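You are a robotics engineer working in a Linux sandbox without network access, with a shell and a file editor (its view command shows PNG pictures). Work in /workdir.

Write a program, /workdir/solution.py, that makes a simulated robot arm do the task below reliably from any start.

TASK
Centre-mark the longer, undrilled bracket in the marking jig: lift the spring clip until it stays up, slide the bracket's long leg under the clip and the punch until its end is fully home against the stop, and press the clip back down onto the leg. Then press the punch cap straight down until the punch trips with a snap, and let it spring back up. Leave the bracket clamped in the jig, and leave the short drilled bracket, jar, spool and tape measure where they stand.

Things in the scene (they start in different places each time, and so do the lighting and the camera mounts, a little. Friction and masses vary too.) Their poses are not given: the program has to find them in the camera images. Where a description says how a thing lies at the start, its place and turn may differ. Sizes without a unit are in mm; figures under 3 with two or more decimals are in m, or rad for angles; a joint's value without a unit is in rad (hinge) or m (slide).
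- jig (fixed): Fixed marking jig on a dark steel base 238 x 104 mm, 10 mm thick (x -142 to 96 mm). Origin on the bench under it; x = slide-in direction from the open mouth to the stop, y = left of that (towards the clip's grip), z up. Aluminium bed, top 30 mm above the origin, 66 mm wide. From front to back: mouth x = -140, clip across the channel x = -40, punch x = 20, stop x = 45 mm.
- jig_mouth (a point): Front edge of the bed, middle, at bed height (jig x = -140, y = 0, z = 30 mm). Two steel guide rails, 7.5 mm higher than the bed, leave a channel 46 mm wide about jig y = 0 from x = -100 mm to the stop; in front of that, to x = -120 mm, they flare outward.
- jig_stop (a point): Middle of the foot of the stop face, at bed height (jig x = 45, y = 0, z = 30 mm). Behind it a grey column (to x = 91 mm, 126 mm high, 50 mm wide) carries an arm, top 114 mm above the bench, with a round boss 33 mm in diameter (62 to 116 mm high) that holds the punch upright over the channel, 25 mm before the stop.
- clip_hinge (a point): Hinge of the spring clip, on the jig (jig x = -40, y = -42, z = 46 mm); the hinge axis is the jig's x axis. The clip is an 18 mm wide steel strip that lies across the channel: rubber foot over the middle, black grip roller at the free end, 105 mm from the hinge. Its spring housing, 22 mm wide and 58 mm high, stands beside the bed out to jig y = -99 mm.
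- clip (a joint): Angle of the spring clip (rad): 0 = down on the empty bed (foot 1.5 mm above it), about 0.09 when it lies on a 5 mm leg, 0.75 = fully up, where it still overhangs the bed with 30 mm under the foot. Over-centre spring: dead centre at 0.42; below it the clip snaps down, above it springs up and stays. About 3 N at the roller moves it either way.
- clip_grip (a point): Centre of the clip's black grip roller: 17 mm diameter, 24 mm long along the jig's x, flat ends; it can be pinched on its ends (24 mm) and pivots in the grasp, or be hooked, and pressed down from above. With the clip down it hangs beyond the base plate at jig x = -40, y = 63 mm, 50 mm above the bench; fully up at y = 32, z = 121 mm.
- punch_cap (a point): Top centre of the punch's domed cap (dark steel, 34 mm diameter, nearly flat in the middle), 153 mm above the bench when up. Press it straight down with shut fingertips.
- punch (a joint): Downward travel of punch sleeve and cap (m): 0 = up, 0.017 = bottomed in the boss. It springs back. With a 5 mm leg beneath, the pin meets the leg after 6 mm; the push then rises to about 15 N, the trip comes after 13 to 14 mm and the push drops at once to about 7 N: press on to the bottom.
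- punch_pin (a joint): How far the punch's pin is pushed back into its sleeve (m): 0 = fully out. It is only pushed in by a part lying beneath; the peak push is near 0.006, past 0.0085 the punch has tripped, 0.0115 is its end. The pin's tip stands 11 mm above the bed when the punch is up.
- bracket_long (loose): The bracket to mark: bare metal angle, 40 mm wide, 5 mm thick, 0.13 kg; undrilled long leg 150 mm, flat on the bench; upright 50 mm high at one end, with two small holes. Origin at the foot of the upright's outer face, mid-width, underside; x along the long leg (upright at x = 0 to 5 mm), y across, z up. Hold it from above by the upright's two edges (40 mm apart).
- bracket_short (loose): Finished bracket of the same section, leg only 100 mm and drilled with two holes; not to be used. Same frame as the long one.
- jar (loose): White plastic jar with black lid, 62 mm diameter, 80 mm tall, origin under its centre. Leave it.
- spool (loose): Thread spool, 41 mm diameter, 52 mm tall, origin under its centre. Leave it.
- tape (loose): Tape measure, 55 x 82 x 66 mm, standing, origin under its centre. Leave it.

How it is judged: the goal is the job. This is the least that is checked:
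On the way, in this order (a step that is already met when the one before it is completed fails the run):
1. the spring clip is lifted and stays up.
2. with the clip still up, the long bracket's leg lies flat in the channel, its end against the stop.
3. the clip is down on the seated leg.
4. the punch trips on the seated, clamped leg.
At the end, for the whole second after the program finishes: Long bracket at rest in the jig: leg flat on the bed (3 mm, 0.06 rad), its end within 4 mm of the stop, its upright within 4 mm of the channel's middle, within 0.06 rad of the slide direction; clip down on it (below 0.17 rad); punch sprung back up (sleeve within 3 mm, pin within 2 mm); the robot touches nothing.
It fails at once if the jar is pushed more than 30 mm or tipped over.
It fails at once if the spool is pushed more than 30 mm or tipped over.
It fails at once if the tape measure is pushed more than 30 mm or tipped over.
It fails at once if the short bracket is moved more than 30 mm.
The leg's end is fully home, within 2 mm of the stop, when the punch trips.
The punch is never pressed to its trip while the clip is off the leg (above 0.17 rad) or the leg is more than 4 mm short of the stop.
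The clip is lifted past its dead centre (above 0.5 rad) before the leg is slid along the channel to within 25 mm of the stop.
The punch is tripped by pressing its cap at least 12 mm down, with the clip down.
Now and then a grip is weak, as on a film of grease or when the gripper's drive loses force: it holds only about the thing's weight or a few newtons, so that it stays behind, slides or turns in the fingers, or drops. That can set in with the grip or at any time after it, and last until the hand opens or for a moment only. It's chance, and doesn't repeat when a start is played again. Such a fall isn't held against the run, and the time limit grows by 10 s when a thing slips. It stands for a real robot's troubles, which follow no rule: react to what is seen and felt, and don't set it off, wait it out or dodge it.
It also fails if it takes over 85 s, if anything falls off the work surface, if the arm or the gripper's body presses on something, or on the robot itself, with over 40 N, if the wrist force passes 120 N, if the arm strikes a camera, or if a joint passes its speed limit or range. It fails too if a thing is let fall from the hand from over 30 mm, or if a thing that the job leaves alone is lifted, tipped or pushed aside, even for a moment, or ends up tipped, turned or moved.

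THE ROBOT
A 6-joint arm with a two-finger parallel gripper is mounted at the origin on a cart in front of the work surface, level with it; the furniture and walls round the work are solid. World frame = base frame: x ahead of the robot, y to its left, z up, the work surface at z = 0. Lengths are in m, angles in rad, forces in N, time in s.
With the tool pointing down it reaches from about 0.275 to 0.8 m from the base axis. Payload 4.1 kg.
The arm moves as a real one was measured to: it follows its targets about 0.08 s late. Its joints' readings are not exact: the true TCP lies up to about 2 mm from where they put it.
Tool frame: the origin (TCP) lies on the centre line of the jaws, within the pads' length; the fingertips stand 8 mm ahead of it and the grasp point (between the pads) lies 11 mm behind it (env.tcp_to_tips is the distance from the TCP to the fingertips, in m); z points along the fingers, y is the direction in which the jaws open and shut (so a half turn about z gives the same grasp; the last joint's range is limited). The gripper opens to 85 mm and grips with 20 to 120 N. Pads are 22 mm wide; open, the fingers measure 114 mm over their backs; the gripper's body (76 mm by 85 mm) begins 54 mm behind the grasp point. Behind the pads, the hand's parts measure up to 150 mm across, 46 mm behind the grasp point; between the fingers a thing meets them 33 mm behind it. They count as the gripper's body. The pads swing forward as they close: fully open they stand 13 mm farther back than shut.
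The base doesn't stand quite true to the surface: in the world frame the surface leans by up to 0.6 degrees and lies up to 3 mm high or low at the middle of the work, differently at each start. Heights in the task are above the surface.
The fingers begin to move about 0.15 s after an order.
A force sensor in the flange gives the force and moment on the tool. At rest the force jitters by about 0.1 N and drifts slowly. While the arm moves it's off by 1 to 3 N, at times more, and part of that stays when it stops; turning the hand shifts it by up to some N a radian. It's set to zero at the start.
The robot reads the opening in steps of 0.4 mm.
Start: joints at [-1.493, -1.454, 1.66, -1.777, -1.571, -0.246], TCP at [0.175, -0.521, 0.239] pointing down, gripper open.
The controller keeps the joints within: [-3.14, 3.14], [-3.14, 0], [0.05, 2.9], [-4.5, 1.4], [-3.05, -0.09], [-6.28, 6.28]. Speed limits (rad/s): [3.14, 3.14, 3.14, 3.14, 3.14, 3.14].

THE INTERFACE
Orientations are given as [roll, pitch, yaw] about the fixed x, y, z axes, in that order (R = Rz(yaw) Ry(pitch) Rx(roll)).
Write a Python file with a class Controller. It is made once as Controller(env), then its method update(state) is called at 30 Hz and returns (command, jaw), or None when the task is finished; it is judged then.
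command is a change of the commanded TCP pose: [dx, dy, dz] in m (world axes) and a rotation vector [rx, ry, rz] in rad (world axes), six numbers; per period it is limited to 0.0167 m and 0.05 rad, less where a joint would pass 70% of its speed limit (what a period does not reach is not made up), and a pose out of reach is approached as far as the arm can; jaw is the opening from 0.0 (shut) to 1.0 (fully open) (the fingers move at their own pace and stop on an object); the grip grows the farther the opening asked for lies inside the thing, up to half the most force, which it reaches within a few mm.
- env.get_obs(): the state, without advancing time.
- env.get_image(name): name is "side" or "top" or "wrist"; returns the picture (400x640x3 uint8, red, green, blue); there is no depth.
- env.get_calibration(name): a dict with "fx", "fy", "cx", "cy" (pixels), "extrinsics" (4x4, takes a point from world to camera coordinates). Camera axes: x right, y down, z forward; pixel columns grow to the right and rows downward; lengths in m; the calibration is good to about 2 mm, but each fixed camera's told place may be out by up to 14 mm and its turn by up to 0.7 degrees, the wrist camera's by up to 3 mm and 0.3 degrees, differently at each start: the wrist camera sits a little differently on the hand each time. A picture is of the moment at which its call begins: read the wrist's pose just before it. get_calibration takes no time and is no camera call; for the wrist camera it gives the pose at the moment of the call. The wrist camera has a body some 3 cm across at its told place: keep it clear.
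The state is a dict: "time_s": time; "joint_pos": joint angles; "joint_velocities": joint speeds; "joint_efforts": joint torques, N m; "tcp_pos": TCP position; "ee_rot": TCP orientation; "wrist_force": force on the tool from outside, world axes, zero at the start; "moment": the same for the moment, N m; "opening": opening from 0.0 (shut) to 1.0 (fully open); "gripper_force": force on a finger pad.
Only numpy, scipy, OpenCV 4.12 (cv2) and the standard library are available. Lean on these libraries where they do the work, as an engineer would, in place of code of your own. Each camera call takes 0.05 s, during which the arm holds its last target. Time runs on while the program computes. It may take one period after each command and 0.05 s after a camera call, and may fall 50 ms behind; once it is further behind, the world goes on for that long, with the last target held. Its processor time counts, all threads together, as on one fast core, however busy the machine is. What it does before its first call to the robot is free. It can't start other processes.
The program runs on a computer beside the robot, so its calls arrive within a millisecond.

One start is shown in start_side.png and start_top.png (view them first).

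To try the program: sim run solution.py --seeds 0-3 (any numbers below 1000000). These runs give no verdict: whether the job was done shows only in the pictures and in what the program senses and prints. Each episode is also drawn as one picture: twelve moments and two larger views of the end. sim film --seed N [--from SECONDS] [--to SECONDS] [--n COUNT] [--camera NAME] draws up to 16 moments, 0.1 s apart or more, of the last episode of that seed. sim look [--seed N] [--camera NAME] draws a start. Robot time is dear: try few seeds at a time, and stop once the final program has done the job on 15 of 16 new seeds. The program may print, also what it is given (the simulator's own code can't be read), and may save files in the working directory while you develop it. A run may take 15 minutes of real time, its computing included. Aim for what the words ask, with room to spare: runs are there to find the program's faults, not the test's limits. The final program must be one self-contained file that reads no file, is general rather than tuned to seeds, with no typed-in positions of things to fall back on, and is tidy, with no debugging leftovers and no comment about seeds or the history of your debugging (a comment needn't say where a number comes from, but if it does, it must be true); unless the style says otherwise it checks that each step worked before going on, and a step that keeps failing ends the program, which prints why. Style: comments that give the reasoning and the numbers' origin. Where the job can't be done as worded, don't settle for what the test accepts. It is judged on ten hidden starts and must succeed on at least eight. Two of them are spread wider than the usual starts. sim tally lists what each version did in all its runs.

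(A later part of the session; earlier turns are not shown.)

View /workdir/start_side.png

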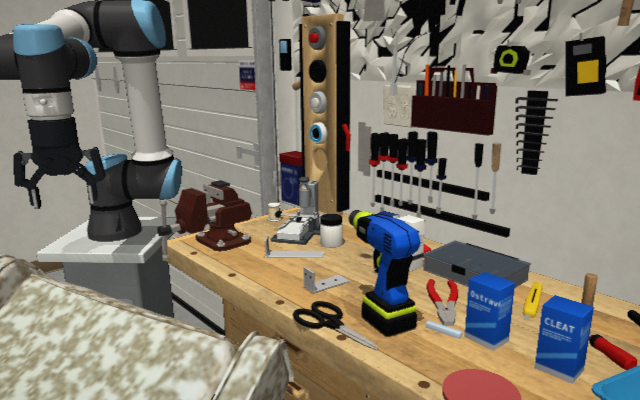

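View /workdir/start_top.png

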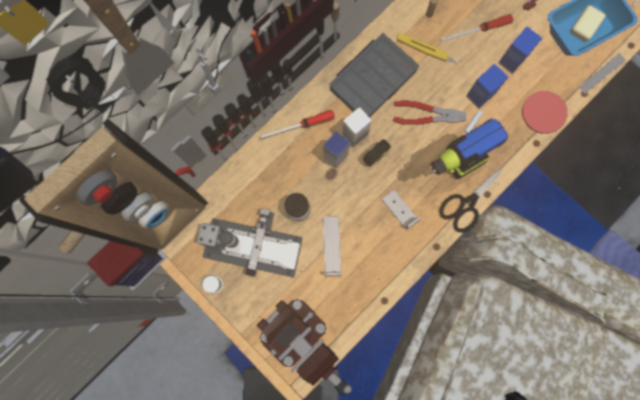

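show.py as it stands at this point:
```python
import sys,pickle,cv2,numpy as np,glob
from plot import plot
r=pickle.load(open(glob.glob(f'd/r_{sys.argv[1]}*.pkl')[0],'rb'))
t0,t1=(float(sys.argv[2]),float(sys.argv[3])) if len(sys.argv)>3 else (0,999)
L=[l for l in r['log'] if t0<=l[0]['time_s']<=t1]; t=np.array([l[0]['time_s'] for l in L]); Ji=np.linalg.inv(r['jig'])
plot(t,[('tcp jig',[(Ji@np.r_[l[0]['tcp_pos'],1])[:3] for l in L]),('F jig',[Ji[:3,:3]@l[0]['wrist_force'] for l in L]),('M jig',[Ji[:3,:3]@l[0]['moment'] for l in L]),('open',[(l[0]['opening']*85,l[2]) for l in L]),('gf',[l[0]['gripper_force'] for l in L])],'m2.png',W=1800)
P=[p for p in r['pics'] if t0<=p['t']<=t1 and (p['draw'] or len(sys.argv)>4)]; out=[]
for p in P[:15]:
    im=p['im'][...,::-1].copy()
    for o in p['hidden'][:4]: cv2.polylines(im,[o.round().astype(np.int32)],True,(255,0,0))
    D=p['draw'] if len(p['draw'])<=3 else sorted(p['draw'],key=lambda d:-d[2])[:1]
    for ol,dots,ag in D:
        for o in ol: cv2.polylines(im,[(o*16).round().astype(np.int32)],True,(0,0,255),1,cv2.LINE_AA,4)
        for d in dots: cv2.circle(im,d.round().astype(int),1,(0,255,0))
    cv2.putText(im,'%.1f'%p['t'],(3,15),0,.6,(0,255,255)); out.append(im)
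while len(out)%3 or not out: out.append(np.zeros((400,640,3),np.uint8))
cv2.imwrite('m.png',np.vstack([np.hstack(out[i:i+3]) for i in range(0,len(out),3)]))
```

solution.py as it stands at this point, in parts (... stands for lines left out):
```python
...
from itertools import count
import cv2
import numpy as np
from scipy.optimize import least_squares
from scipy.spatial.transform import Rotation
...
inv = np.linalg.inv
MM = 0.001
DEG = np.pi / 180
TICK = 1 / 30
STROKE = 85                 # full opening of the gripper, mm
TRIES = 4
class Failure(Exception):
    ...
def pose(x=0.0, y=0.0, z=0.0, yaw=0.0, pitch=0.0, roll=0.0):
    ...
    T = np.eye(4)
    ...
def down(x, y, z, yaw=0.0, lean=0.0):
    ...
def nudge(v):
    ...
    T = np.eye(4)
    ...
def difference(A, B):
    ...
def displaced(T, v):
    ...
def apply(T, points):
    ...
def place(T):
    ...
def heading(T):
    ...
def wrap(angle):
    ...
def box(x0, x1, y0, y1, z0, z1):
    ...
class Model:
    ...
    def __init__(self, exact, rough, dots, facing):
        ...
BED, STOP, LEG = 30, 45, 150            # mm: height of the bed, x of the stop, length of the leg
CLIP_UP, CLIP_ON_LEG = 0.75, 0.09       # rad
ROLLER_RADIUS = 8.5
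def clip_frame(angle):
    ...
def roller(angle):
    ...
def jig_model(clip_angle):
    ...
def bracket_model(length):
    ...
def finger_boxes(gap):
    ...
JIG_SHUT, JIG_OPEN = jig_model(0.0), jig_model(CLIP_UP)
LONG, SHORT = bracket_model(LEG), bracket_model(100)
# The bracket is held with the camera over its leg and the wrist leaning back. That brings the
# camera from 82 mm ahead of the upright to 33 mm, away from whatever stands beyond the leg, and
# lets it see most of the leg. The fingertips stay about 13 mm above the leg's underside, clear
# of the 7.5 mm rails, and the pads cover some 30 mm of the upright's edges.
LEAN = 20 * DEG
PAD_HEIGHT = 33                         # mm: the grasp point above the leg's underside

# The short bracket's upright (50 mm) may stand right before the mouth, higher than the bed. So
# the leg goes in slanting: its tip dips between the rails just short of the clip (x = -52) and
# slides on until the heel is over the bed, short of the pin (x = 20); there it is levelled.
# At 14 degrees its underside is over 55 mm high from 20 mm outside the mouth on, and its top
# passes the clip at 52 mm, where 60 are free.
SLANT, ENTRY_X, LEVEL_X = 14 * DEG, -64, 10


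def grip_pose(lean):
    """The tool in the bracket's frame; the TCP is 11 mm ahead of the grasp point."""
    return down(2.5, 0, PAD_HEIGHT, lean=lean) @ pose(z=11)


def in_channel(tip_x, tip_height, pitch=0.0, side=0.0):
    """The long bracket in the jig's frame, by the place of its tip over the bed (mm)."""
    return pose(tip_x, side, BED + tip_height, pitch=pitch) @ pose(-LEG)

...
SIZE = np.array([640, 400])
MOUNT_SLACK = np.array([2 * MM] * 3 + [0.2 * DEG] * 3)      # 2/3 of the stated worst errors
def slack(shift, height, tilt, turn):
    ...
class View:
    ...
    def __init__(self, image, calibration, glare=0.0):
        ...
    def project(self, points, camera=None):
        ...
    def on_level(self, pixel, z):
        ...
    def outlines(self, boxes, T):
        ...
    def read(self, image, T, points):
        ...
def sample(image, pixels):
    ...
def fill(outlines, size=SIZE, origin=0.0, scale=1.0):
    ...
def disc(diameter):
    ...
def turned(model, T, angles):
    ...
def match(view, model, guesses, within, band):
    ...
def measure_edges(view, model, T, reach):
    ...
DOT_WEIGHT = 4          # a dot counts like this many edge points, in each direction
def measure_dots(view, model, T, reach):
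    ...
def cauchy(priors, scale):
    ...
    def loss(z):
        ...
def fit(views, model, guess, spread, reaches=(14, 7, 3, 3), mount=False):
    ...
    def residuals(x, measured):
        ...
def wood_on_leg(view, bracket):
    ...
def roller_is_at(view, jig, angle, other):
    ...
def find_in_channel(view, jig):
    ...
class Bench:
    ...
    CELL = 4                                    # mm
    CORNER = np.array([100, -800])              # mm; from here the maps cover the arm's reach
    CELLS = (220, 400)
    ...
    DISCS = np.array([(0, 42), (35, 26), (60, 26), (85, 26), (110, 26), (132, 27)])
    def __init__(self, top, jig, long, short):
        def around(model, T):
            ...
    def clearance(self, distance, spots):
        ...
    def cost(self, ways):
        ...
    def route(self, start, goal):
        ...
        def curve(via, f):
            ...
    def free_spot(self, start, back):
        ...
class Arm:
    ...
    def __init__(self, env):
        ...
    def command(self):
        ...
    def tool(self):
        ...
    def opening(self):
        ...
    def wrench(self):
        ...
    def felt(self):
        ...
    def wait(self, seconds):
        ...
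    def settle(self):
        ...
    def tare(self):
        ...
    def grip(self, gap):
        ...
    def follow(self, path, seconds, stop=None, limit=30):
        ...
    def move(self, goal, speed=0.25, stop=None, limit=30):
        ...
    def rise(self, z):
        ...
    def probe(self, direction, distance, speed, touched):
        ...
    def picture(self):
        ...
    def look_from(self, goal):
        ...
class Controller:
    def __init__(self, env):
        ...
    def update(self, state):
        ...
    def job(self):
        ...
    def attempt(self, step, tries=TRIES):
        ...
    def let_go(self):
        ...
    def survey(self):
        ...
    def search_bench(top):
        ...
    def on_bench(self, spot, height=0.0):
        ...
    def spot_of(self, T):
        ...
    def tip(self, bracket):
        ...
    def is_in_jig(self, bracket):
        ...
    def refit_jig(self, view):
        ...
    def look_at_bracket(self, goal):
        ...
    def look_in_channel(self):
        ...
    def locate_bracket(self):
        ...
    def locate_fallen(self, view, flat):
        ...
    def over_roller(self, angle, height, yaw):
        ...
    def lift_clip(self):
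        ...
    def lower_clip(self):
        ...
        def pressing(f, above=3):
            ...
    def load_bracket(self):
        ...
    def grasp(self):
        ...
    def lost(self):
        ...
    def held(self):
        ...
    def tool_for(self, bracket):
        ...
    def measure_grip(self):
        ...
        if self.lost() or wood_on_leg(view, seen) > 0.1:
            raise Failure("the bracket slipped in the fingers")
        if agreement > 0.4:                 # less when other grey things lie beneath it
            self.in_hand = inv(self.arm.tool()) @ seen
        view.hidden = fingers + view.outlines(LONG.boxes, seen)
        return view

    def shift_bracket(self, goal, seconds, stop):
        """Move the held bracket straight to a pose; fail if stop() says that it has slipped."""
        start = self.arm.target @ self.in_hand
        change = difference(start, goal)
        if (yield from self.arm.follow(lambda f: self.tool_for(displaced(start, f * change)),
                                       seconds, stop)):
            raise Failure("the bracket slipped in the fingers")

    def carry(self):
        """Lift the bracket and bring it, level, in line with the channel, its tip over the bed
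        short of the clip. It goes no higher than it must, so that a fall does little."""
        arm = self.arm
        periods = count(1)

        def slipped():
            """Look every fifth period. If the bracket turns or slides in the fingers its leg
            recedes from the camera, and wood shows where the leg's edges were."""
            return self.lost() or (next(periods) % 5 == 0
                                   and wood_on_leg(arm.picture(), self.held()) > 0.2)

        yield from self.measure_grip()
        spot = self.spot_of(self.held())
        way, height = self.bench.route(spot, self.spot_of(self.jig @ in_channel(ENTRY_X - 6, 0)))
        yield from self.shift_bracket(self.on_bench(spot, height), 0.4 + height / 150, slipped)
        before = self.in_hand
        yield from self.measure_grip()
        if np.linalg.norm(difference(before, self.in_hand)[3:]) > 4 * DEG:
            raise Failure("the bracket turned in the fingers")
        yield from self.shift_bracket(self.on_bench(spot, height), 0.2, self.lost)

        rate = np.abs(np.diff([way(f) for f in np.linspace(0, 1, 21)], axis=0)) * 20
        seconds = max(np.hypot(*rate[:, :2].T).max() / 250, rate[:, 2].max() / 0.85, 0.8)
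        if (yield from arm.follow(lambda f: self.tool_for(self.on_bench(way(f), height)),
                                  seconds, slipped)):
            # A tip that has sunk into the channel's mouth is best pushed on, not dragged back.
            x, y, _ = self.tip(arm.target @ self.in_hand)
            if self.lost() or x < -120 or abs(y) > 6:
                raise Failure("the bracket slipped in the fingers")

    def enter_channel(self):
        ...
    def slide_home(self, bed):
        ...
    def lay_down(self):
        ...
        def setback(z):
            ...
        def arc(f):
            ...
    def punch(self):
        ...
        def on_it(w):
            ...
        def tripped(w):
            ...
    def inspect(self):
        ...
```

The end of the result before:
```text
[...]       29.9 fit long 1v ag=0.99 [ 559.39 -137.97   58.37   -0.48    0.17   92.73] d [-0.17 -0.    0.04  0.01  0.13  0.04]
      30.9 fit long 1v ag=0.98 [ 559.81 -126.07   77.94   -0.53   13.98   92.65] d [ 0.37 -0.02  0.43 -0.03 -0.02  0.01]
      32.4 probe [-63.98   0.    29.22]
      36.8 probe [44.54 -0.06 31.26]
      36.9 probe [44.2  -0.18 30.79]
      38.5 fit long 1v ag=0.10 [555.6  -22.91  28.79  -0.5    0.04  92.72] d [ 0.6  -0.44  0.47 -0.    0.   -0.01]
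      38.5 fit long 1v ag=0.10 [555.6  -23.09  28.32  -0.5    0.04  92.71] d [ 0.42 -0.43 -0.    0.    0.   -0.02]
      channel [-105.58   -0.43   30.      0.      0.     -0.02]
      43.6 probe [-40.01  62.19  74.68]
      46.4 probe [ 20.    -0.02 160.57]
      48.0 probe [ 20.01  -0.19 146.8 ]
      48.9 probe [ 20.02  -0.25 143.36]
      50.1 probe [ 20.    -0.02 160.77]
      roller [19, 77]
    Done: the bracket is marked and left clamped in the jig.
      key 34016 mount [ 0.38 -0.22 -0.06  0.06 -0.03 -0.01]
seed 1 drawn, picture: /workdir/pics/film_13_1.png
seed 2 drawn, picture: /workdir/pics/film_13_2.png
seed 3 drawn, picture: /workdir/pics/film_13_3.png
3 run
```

```bash
cd /workdir; python3 show.py 34016 16 26 all; python3 -c "
import cv2,numpy as np
cv2.imwrite('m3.png',np.vstack([cv2.imread(f'd/e_{k}.png') for k in ('18247','12791','34016','18226','23236')]))"; sim film --seed 3 --from 20.8 --to 24 --n 16 --camera wrist
```

View /workdir/m.png

View /workdir/m2.png

View /workdir/m3.png

```text
picture: /workdir/pics/part_0_3.png
```

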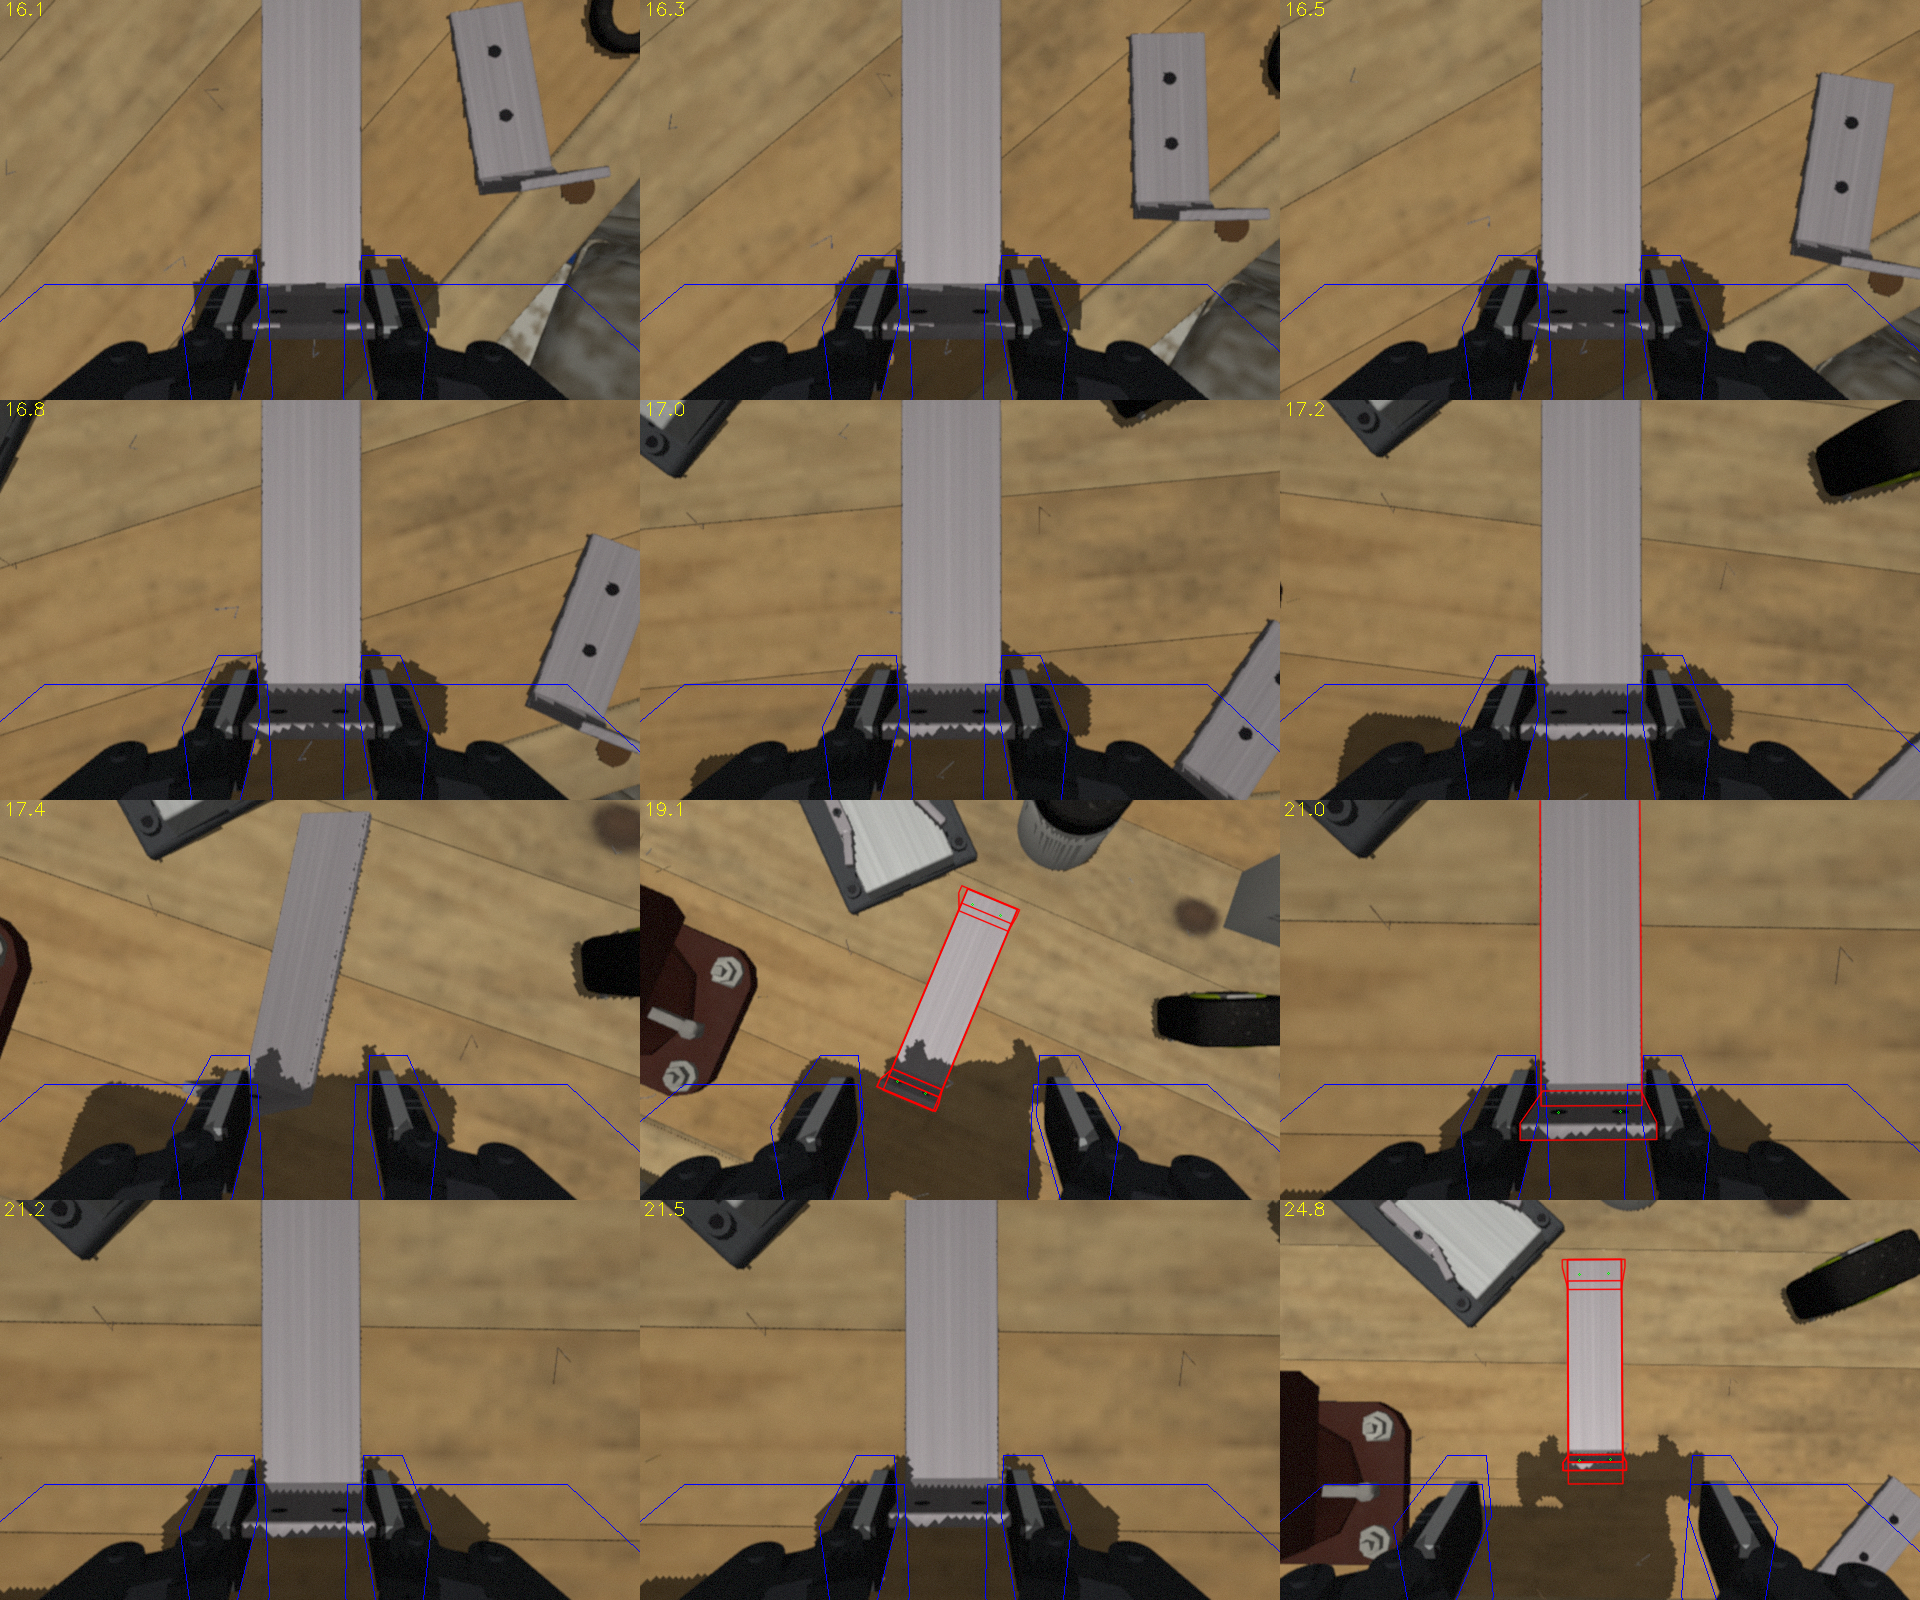

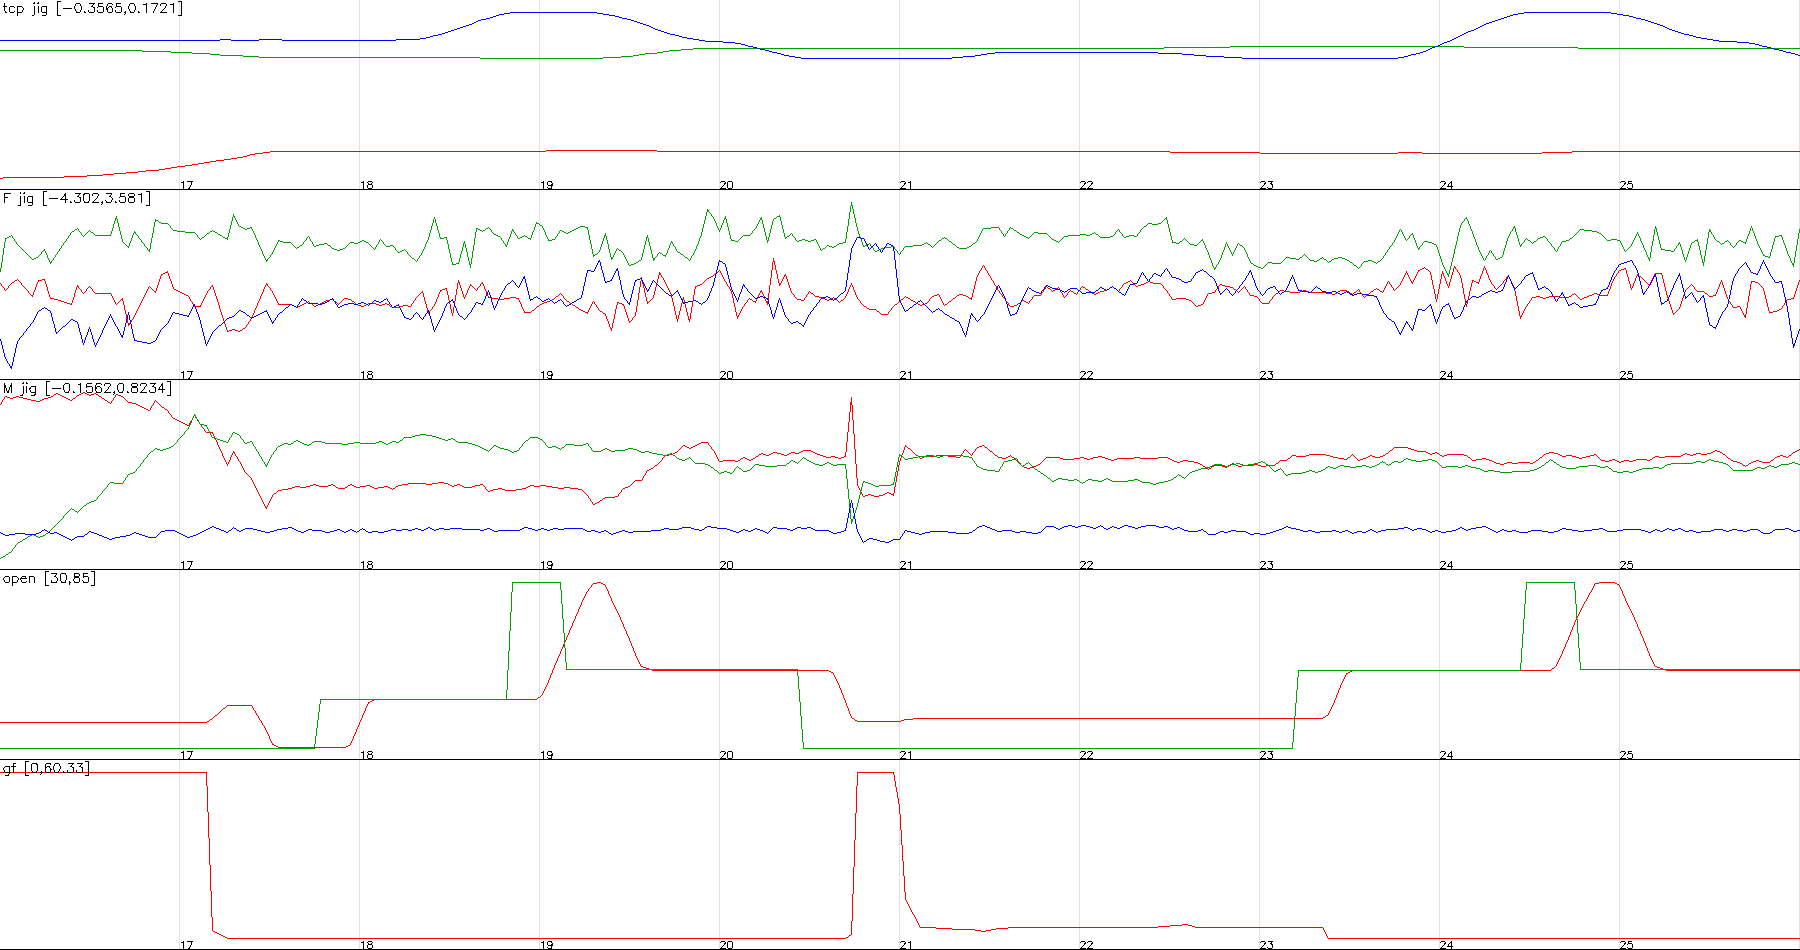

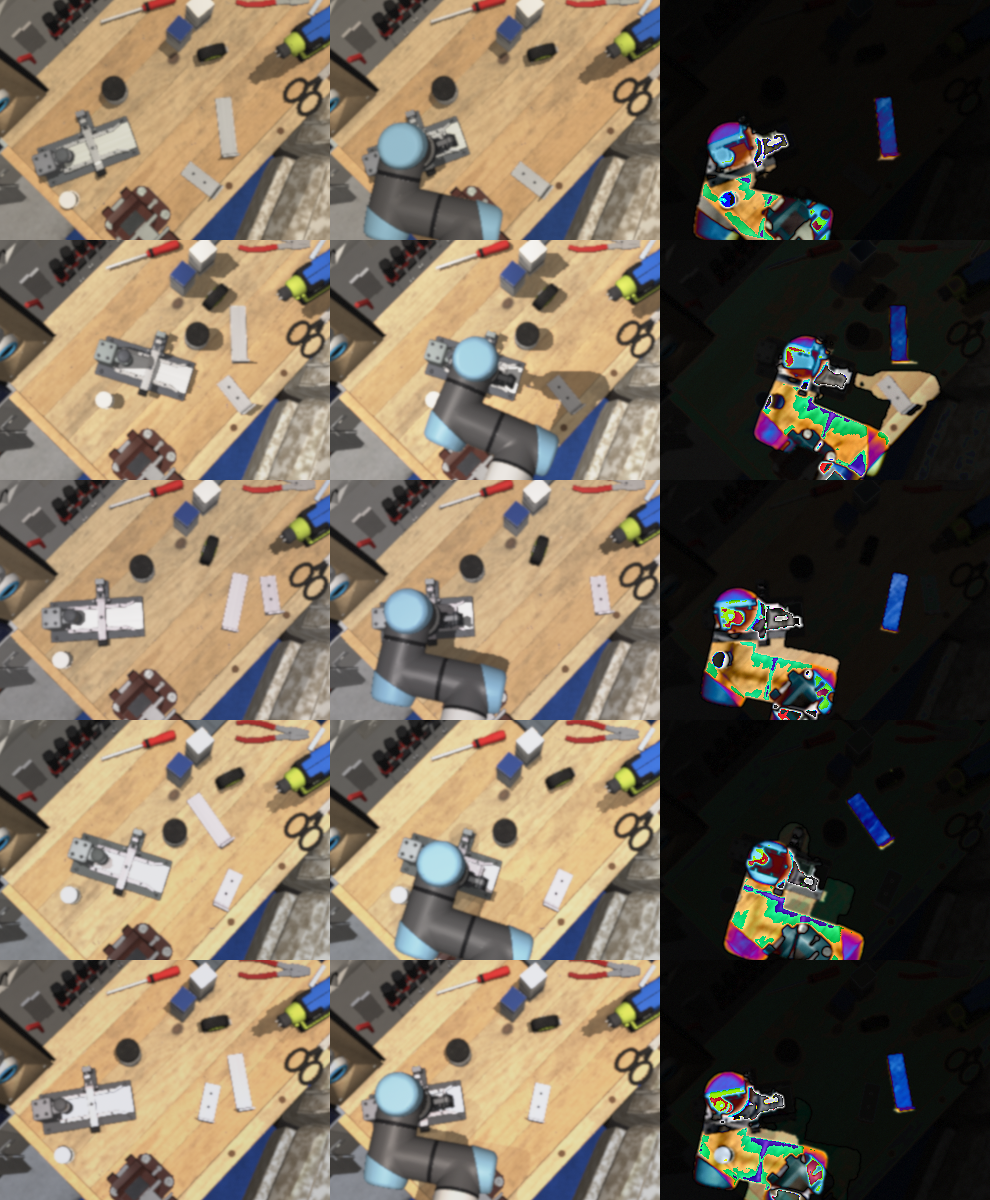

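```bash
cd /workdir; python3 - <<'E'
s=open('solution.py').read()
def rep(a,b):
    global s
    assert s.count(a)==1,(s.count(a),a); s=s.replace(a,b)
rep('''            """Look every fifth period. If the bracket turns or slides in the fingers its leg
            recedes from the camera, and wood shows where the leg's edges were."""
            return self.lost() or (next(periods) % 5 == 0
                                   and wood_on_leg(arm.picture(), self.held()) > 0.2)
''','''            """A failing drive shows in the pads' force, grease doesn't; so also look, every
            fifth period. If the bracket turns or slides in the fingers its leg recedes from the
            camera, and wood shows where the leg's edges were."""
            if self.lost() or arm.state["gripper_force"] < 15:
                return True
            return next(periods) % 5 == 0 and wood_on_leg(arm.picture(), self.held()) > 0.2
''')
rep('''        before = self.in_hand
        yield from self.measure_grip()
        if np.linalg.norm(difference(before, self.in_hand)[3:]) > 4 * DEG:
            raise''','''        before = self.in_hand
        yield from self.measure_grip()
        if self.turned_since(before):
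            raise''')
rep('''    def shift_bracket(self''','''    def turned_since(self, in_hand):
        """Measurements of a firm grip differ by under 1 degree."""
        return np.linalg.norm(difference(in_hand, self.in_hand)[3:]) > 3 * DEG

    def shift_bracket(self''')
rep('''        yield from self.measure_grip()
        for side in (0, 2.5, -2.5):
            above = self.jig @ in_channel(ENTRY_X, 12, SLANT, side)
            yield from self.shift_bracket(above, 0.3, self.lost)
''','''        before = self.in_hand
        yield from self.measure_grip()
        if not self.turned_since(before):
            self.in_hand = before           # that look had more of the leg against the wood
        for side in (0, 2.5, -2.5):
            above = self.jig @ in_channel(TOUCH_X, 12, SLANT, side)
            yield from self.shift_bracket(above, 0.5, self.lost)
''')
a=s.index("# The short bracket's upright (50 mm) may stand"); b=s.index("\n\n\ndef grip_pose")
s=s[:a]+'''# The short bracket's upright (50 mm) may stand right before the mouth, higher than the bed. So
# the leg goes in slanting. At 14 degrees, with its tip on the bed under the clip, its underside
# is 57 mm high at the mouth and its top passes the clip at 52 mm at most, where 60 are free.
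SLANT = 14 * DEG
ENTRY_X = -64       # where the tip dips: short of the clip's roller, which begins at -52
TOUCH_X = -30       # where it feels for the bed: the centre of mass is over the bed by then
LEVEL_X = 10        # where the leg is levelled: its heel over the bed, its tip short of the pin'''+s[b:]
open('solution.py','w').write(s)
E
sed -i 's/gf-1.8/gf-0.9/' sab.py
cat solution.py dbg.py sab.py > dev.py; echo "PLAN={'18247':('mouth','drop'),'12791':('mouth','weak'),'18226':('slide','drop'),'*':('slide','weak')}" >> dev.py; sim run dev.py --seeds 1,2,4,7 | grep -v "1v ag=0.[1-7]\|2v ag=0.[0-5]"
```

```text
seed 1: ran (49.18 s, 0.91 s of it while the program computed)
  peaks (forces smoothed over 0.04 s; joint_speed as a share of its limit): {'wrist_N': 17.95, 'joint_speed': 0.42}
  printed:
      roller [13, 74]
      14.1 fit long 1v ag=1.00 [ 491.35 -291.48    3.05   -0.39    0.36    4.45] d [ 0.03  0.27 -0.52 -0.02 -0.12 -0.02]
      route h 60 clear tall 28.0 any [ 24.  35.  44.  51.  49.  53.  50.  39.   7. -23. -27. -27.]
      15.3 fit long 1v ag=1.00 [ 491.44 -291.08   62.89   -0.36    0.55    4.43] d [-0.24 -0.   -0.31 -0.01  0.17 -0.02]
      18.1 SABOTAGE mouth drop
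    18.8 s, load_bracket: the bracket slipped in the fingers.
      23.7 fit long 1v ag=0.98 [ 565.96 -171.19    1.26    1.45  -14.     93.2 ] d [ 0.44  0.02  0.54 -0.01  0.29  0.07]
      route h 60 clear tall 44.0 any [-27. -27. -27. -27. -27. -27. -27. -27. -27. -27. -27. -27.]
      24.9 fit long 1v ag=1.00 [ 566.36 -170.68   61.98    0.29    0.5    93.21] d [-0.03 -0.02 -0.01 -0.08  0.18 -0.  ]
      26.3 fit long 1v ag=1.00 [ 577.33 -125.58   61.93    0.45    0.6   109.15] d [-0.11  0.01  0.3  -0.01  0.36 -0.02]
      27.3 fit long 1v ag=0.97 [ 574.07 -115.2    80.07    0.51   13.66  109.35] d [-0.04  0.   -0.78  0.03 -0.54  0.01]
      29.2 probe [-30.07  -0.1   27.51]
      33.6 probe [44.71 -0.01 31.38]
      33.9 probe [44.34 -0.14 29.9 ]
      35.3 fit long 1v ag=0.09 [539.77 -16.8   32.72   0.45   0.24 109.19] d [ 0.96  0.48  1.52 -0.    0.   -0.01]
      channel [-105.6    -0.49   30.     -0.      0.     -0.01]
      40.3 probe [-40.02  62.19  75.33]
      43.0 probe [ 19.98  -0.02 161.22]
      44.6 probe [ 19.96  -0.15 147.29]
      45.4 probe [ 19.97  -0.21 144.07]
      46.6 probe [ 19.98  -0.02 161.43]
      roller [44, 164]
    Done: the bracket is marked and left clamped in the jig.
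      key 18247 mount [ 1.68 -0.96 -0.39  0.18  0.04 -0.01]
seed 2: ran (36.73 s, 0.9 s of it while the program computed)
  peaks (forces smoothed over 0.04 s; joint_speed as a share of its limit): {'wrist_N': 13.23, 'joint_speed': 0.42}
  printed:
      roller [15, 130]
      13.6 fit long 1v ag=1.00 [ 583.15 -309.6    -0.33    0.47   -0.82   -1.31] d [ 0.29  0.2   1.63 -0.02 -0.37 -0.09]
      route h 60 clear tall 10.0 any [  4.  13.  18.  18.  13.   7.   0. -15. -26. -37. -42. -37.]
    15.1 s, load_bracket: the bracket slipped in the fingers.
      18.8 fit long 1v ag=1.00 [ 592.53 -319.5    -0.01    0.46   -0.11   -1.12] d [-0.39  0.08  2.1  -0.04  0.35  0.17]
      route h 60 clear tall 10.0 any [ 17.  24.  28.  24.  13.   7.   4. -11. -26. -34. -42. -37.]
    20.0 s, load_bracket: the bracket slipped in the fingers.
      21.8 fit long 1v ag=0.80 [ 728.4  -322.51   -2.47   -0.52   -0.05  178.7 ] d [-0.74 -0.02  0.65 -0.   -0.13 -0.01]
      24.1 fit long 1v ag=1.00 [ 592.73 -319.54   -0.13    0.45   -0.14   -1.11] d [-0.24  0.1   1.88 -0.04  0.34  0.15]
      route h 60 clear tall 10.0 any [ 17.  24.  29.  24.  13.   7.   4. -11. -26. -34. -42. -37.]
      25.3 fit long 1v ag=1.00 [ 592.62 -319.83   55.8     0.48   -0.25   -1.19] d [ 0.07  0.16 -0.71 -0.03 -0.19 -0.08]
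      29.0 SABOTAGE mouth weak
    32.0 s, load_bracket: the bracket slipped in the fingers.
      33.8 fit long 1v ag=0.01 [ 517.99 -191.29   -1.69   -0.16    0.49 -118.32] d [ 0.53 -0.01  0.    0.   -0.   -0.92]
    34.6 s, load_bracket: the long bracket is not seen lying on its leg.
    Giving up: load_bracket failed 4 time(s).
      key 12791 mount [-0.76 -1.86 -0.67  0.15 -0.08 -0.02]
seed 4: ran (50.28 s, 0.88 s of it while the program computed)
  peaks (forces smoothed over 0.04 s; joint_speed as a share of its limit): {'wrist_N': 17.32, 'joint_speed': 0.5}
  printed:
      roller [26, 160]
      13.9 fit long 1v ag=1.00 [ 612.93 -285.91    2.21   -0.1     0.37   32.72] d [-0.01 -0.23 -0.1  -0.01  0.05  0.18]
      route h 60 clear tall 17.0 any [ 23.   5.  -7. -16. -23. -29. -33. -38. -42. -42. -27. -27.]
      15.1 fit long 1v ag=1.00 [ 613.36 -285.63   61.28   -0.08    0.39   32.75] d [ 0.03 -0.06 -0.27 -0.01 -0.09  0.04]
      17.4 fit long 1v ag=1.00 [ 499.63 -204.61   62.05    0.25    0.51   70.41] d [-0.03  0.06  0.15 -0.01  0.09 -0.03]
      18.4 fit long 1v ag=0.90 [ 504.24 -193.17   81.45    0.27   14.67   70.58] d [ 0.04 -0.04  0.4   0.    0.28  0.03]
      18.8 SABOTAGE slide drop
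      20.5 probe None
    20.6 s, load_bracket: the bracket slipped in the fingers.
      channel None
      24.1 fit long 2v ag=0.61 [ 501.4  -171.09   30.88   -0.16   -3.64   66.67] d [  5.56   5.43  29.41  -0.37  -4.07 -19.64]
      24.1 fit long 2v ag=0.63 [ 516.44 -139.72   24.15   -9.13  -36.62   74.99] d [ 23.34  -5.63  14.21 -10.83 -12.04  -2.56]
      24.1 fit long 2v ag=0.61 [ 516.18 -140.42   25.02   -9.21  -35.     75.08] d [ 16.68  -4.91   3.09 -10.64 -15.42  -2.59]
      24.1 fit long 2v ag=0.78 [ 506.56 -158.42   30.06   -1.12   -6.6    65.75] d [-2.57 -0.9  15.18 -0.12 12.93  3.51]
      24.1 fit long 2v ag=0.81 [ 500.85 -170.95   41.26   -2.63   14.51   65.49] d [ 2.53  2.13  0.36 -1.58 -0.87 -4.75]
    27.1 s, load_bracket: the bracket slipped in the fingers.
      channel [-178.78    4.36   30.     -0.01    0.     -0.44]
      35.2 probe [44.29  0.89 30.74]
      35.3 probe [44.    1.15 30.19]
      channel [-105.76    0.52   30.     -0.      0.     -0.06]
      41.6 probe [-40.    62.18  78.29]
      44.0 probe [ 20.    -0.03 164.16]
      45.6 probe [ 20.04  -0.18 150.52]
      46.5 probe [ 20.06  -0.22 146.97]
      47.8 probe [ 20.    -0.03 164.36]
      roller [34, 148]
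    Done: the bracket is marked and left clamped in the jig.
      key 18226 mount [ 0.12  0.44  0.08  0.14 -0.02 -0.01]
seed 7: ran (51.8 s, 0.38 s of it while the program computed)
  peaks (forces smoothed over 0.04 s; joint_speed as a share of its limit): {'wrist_N': 16.62, 'joint_speed': 0.41}
  printed:
      roller [23, 90]
      13.4 fit long 1v ag=1.00 [ 483.07 -311.95    1.03    0.38   -0.16  -13.92] d [ 0.09 -0.02  0.29  0.02  0.05  0.12]
      route h 60 clear tall 20.0 any [  6.   2.   2.   2. -11. -26. -26. -26. -27. -27. -27. -42.]
      14.6 fit long 1v ag=1.00 [ 482.9  -312.3    59.6     0.35    0.13  -13.93] d [-0.08 -0.01 -0.13 -0.03  0.09 -0.01]
      19.0 SABOTAGE slide weak
      20.8 probe None
      25.7 probe None
      26.4 probe None
      channel [-190.37   -0.48   30.     -0.01   -0.     -0.17]
    28.0 s, load_bracket: the leg was not firmly pushed home (seen 85.4 mm short).
      channel [-189.65   -0.59   30.02   -0.01   -0.     -0.01]
      35.5 probe [45.04  0.   31.32]
      36.3 probe None
      channel [-105.05   -0.23   30.      0.     -0.     -0.  ]
      42.9 probe [-40.02  62.19  75.36]
      45.6 probe [ 20.     0.01 161.51]
      47.2 probe [ 19.98  -0.18 147.36]
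      48.0 probe [ 19.96  -0.25 144.16]
      49.3 probe [ 20.01  -0.   161.41]
      roller [13, 87]
    Done: the bracket is marked and left clamped in the jig.
      key 53351 mount [ 0.73 -0.5  -0.18  0.14 -0.03 -0.02]
seed 1 drawn, picture: /workdir/pics/film_17_1.png
seed 2 drawn, picture: /workdir/pics/film_17_2.png
seed 4 drawn, picture: /workdir/pics/film_17_4.png
seed 7 drawn, picture: /workdir/pics/film_17_7.png
4 run
```

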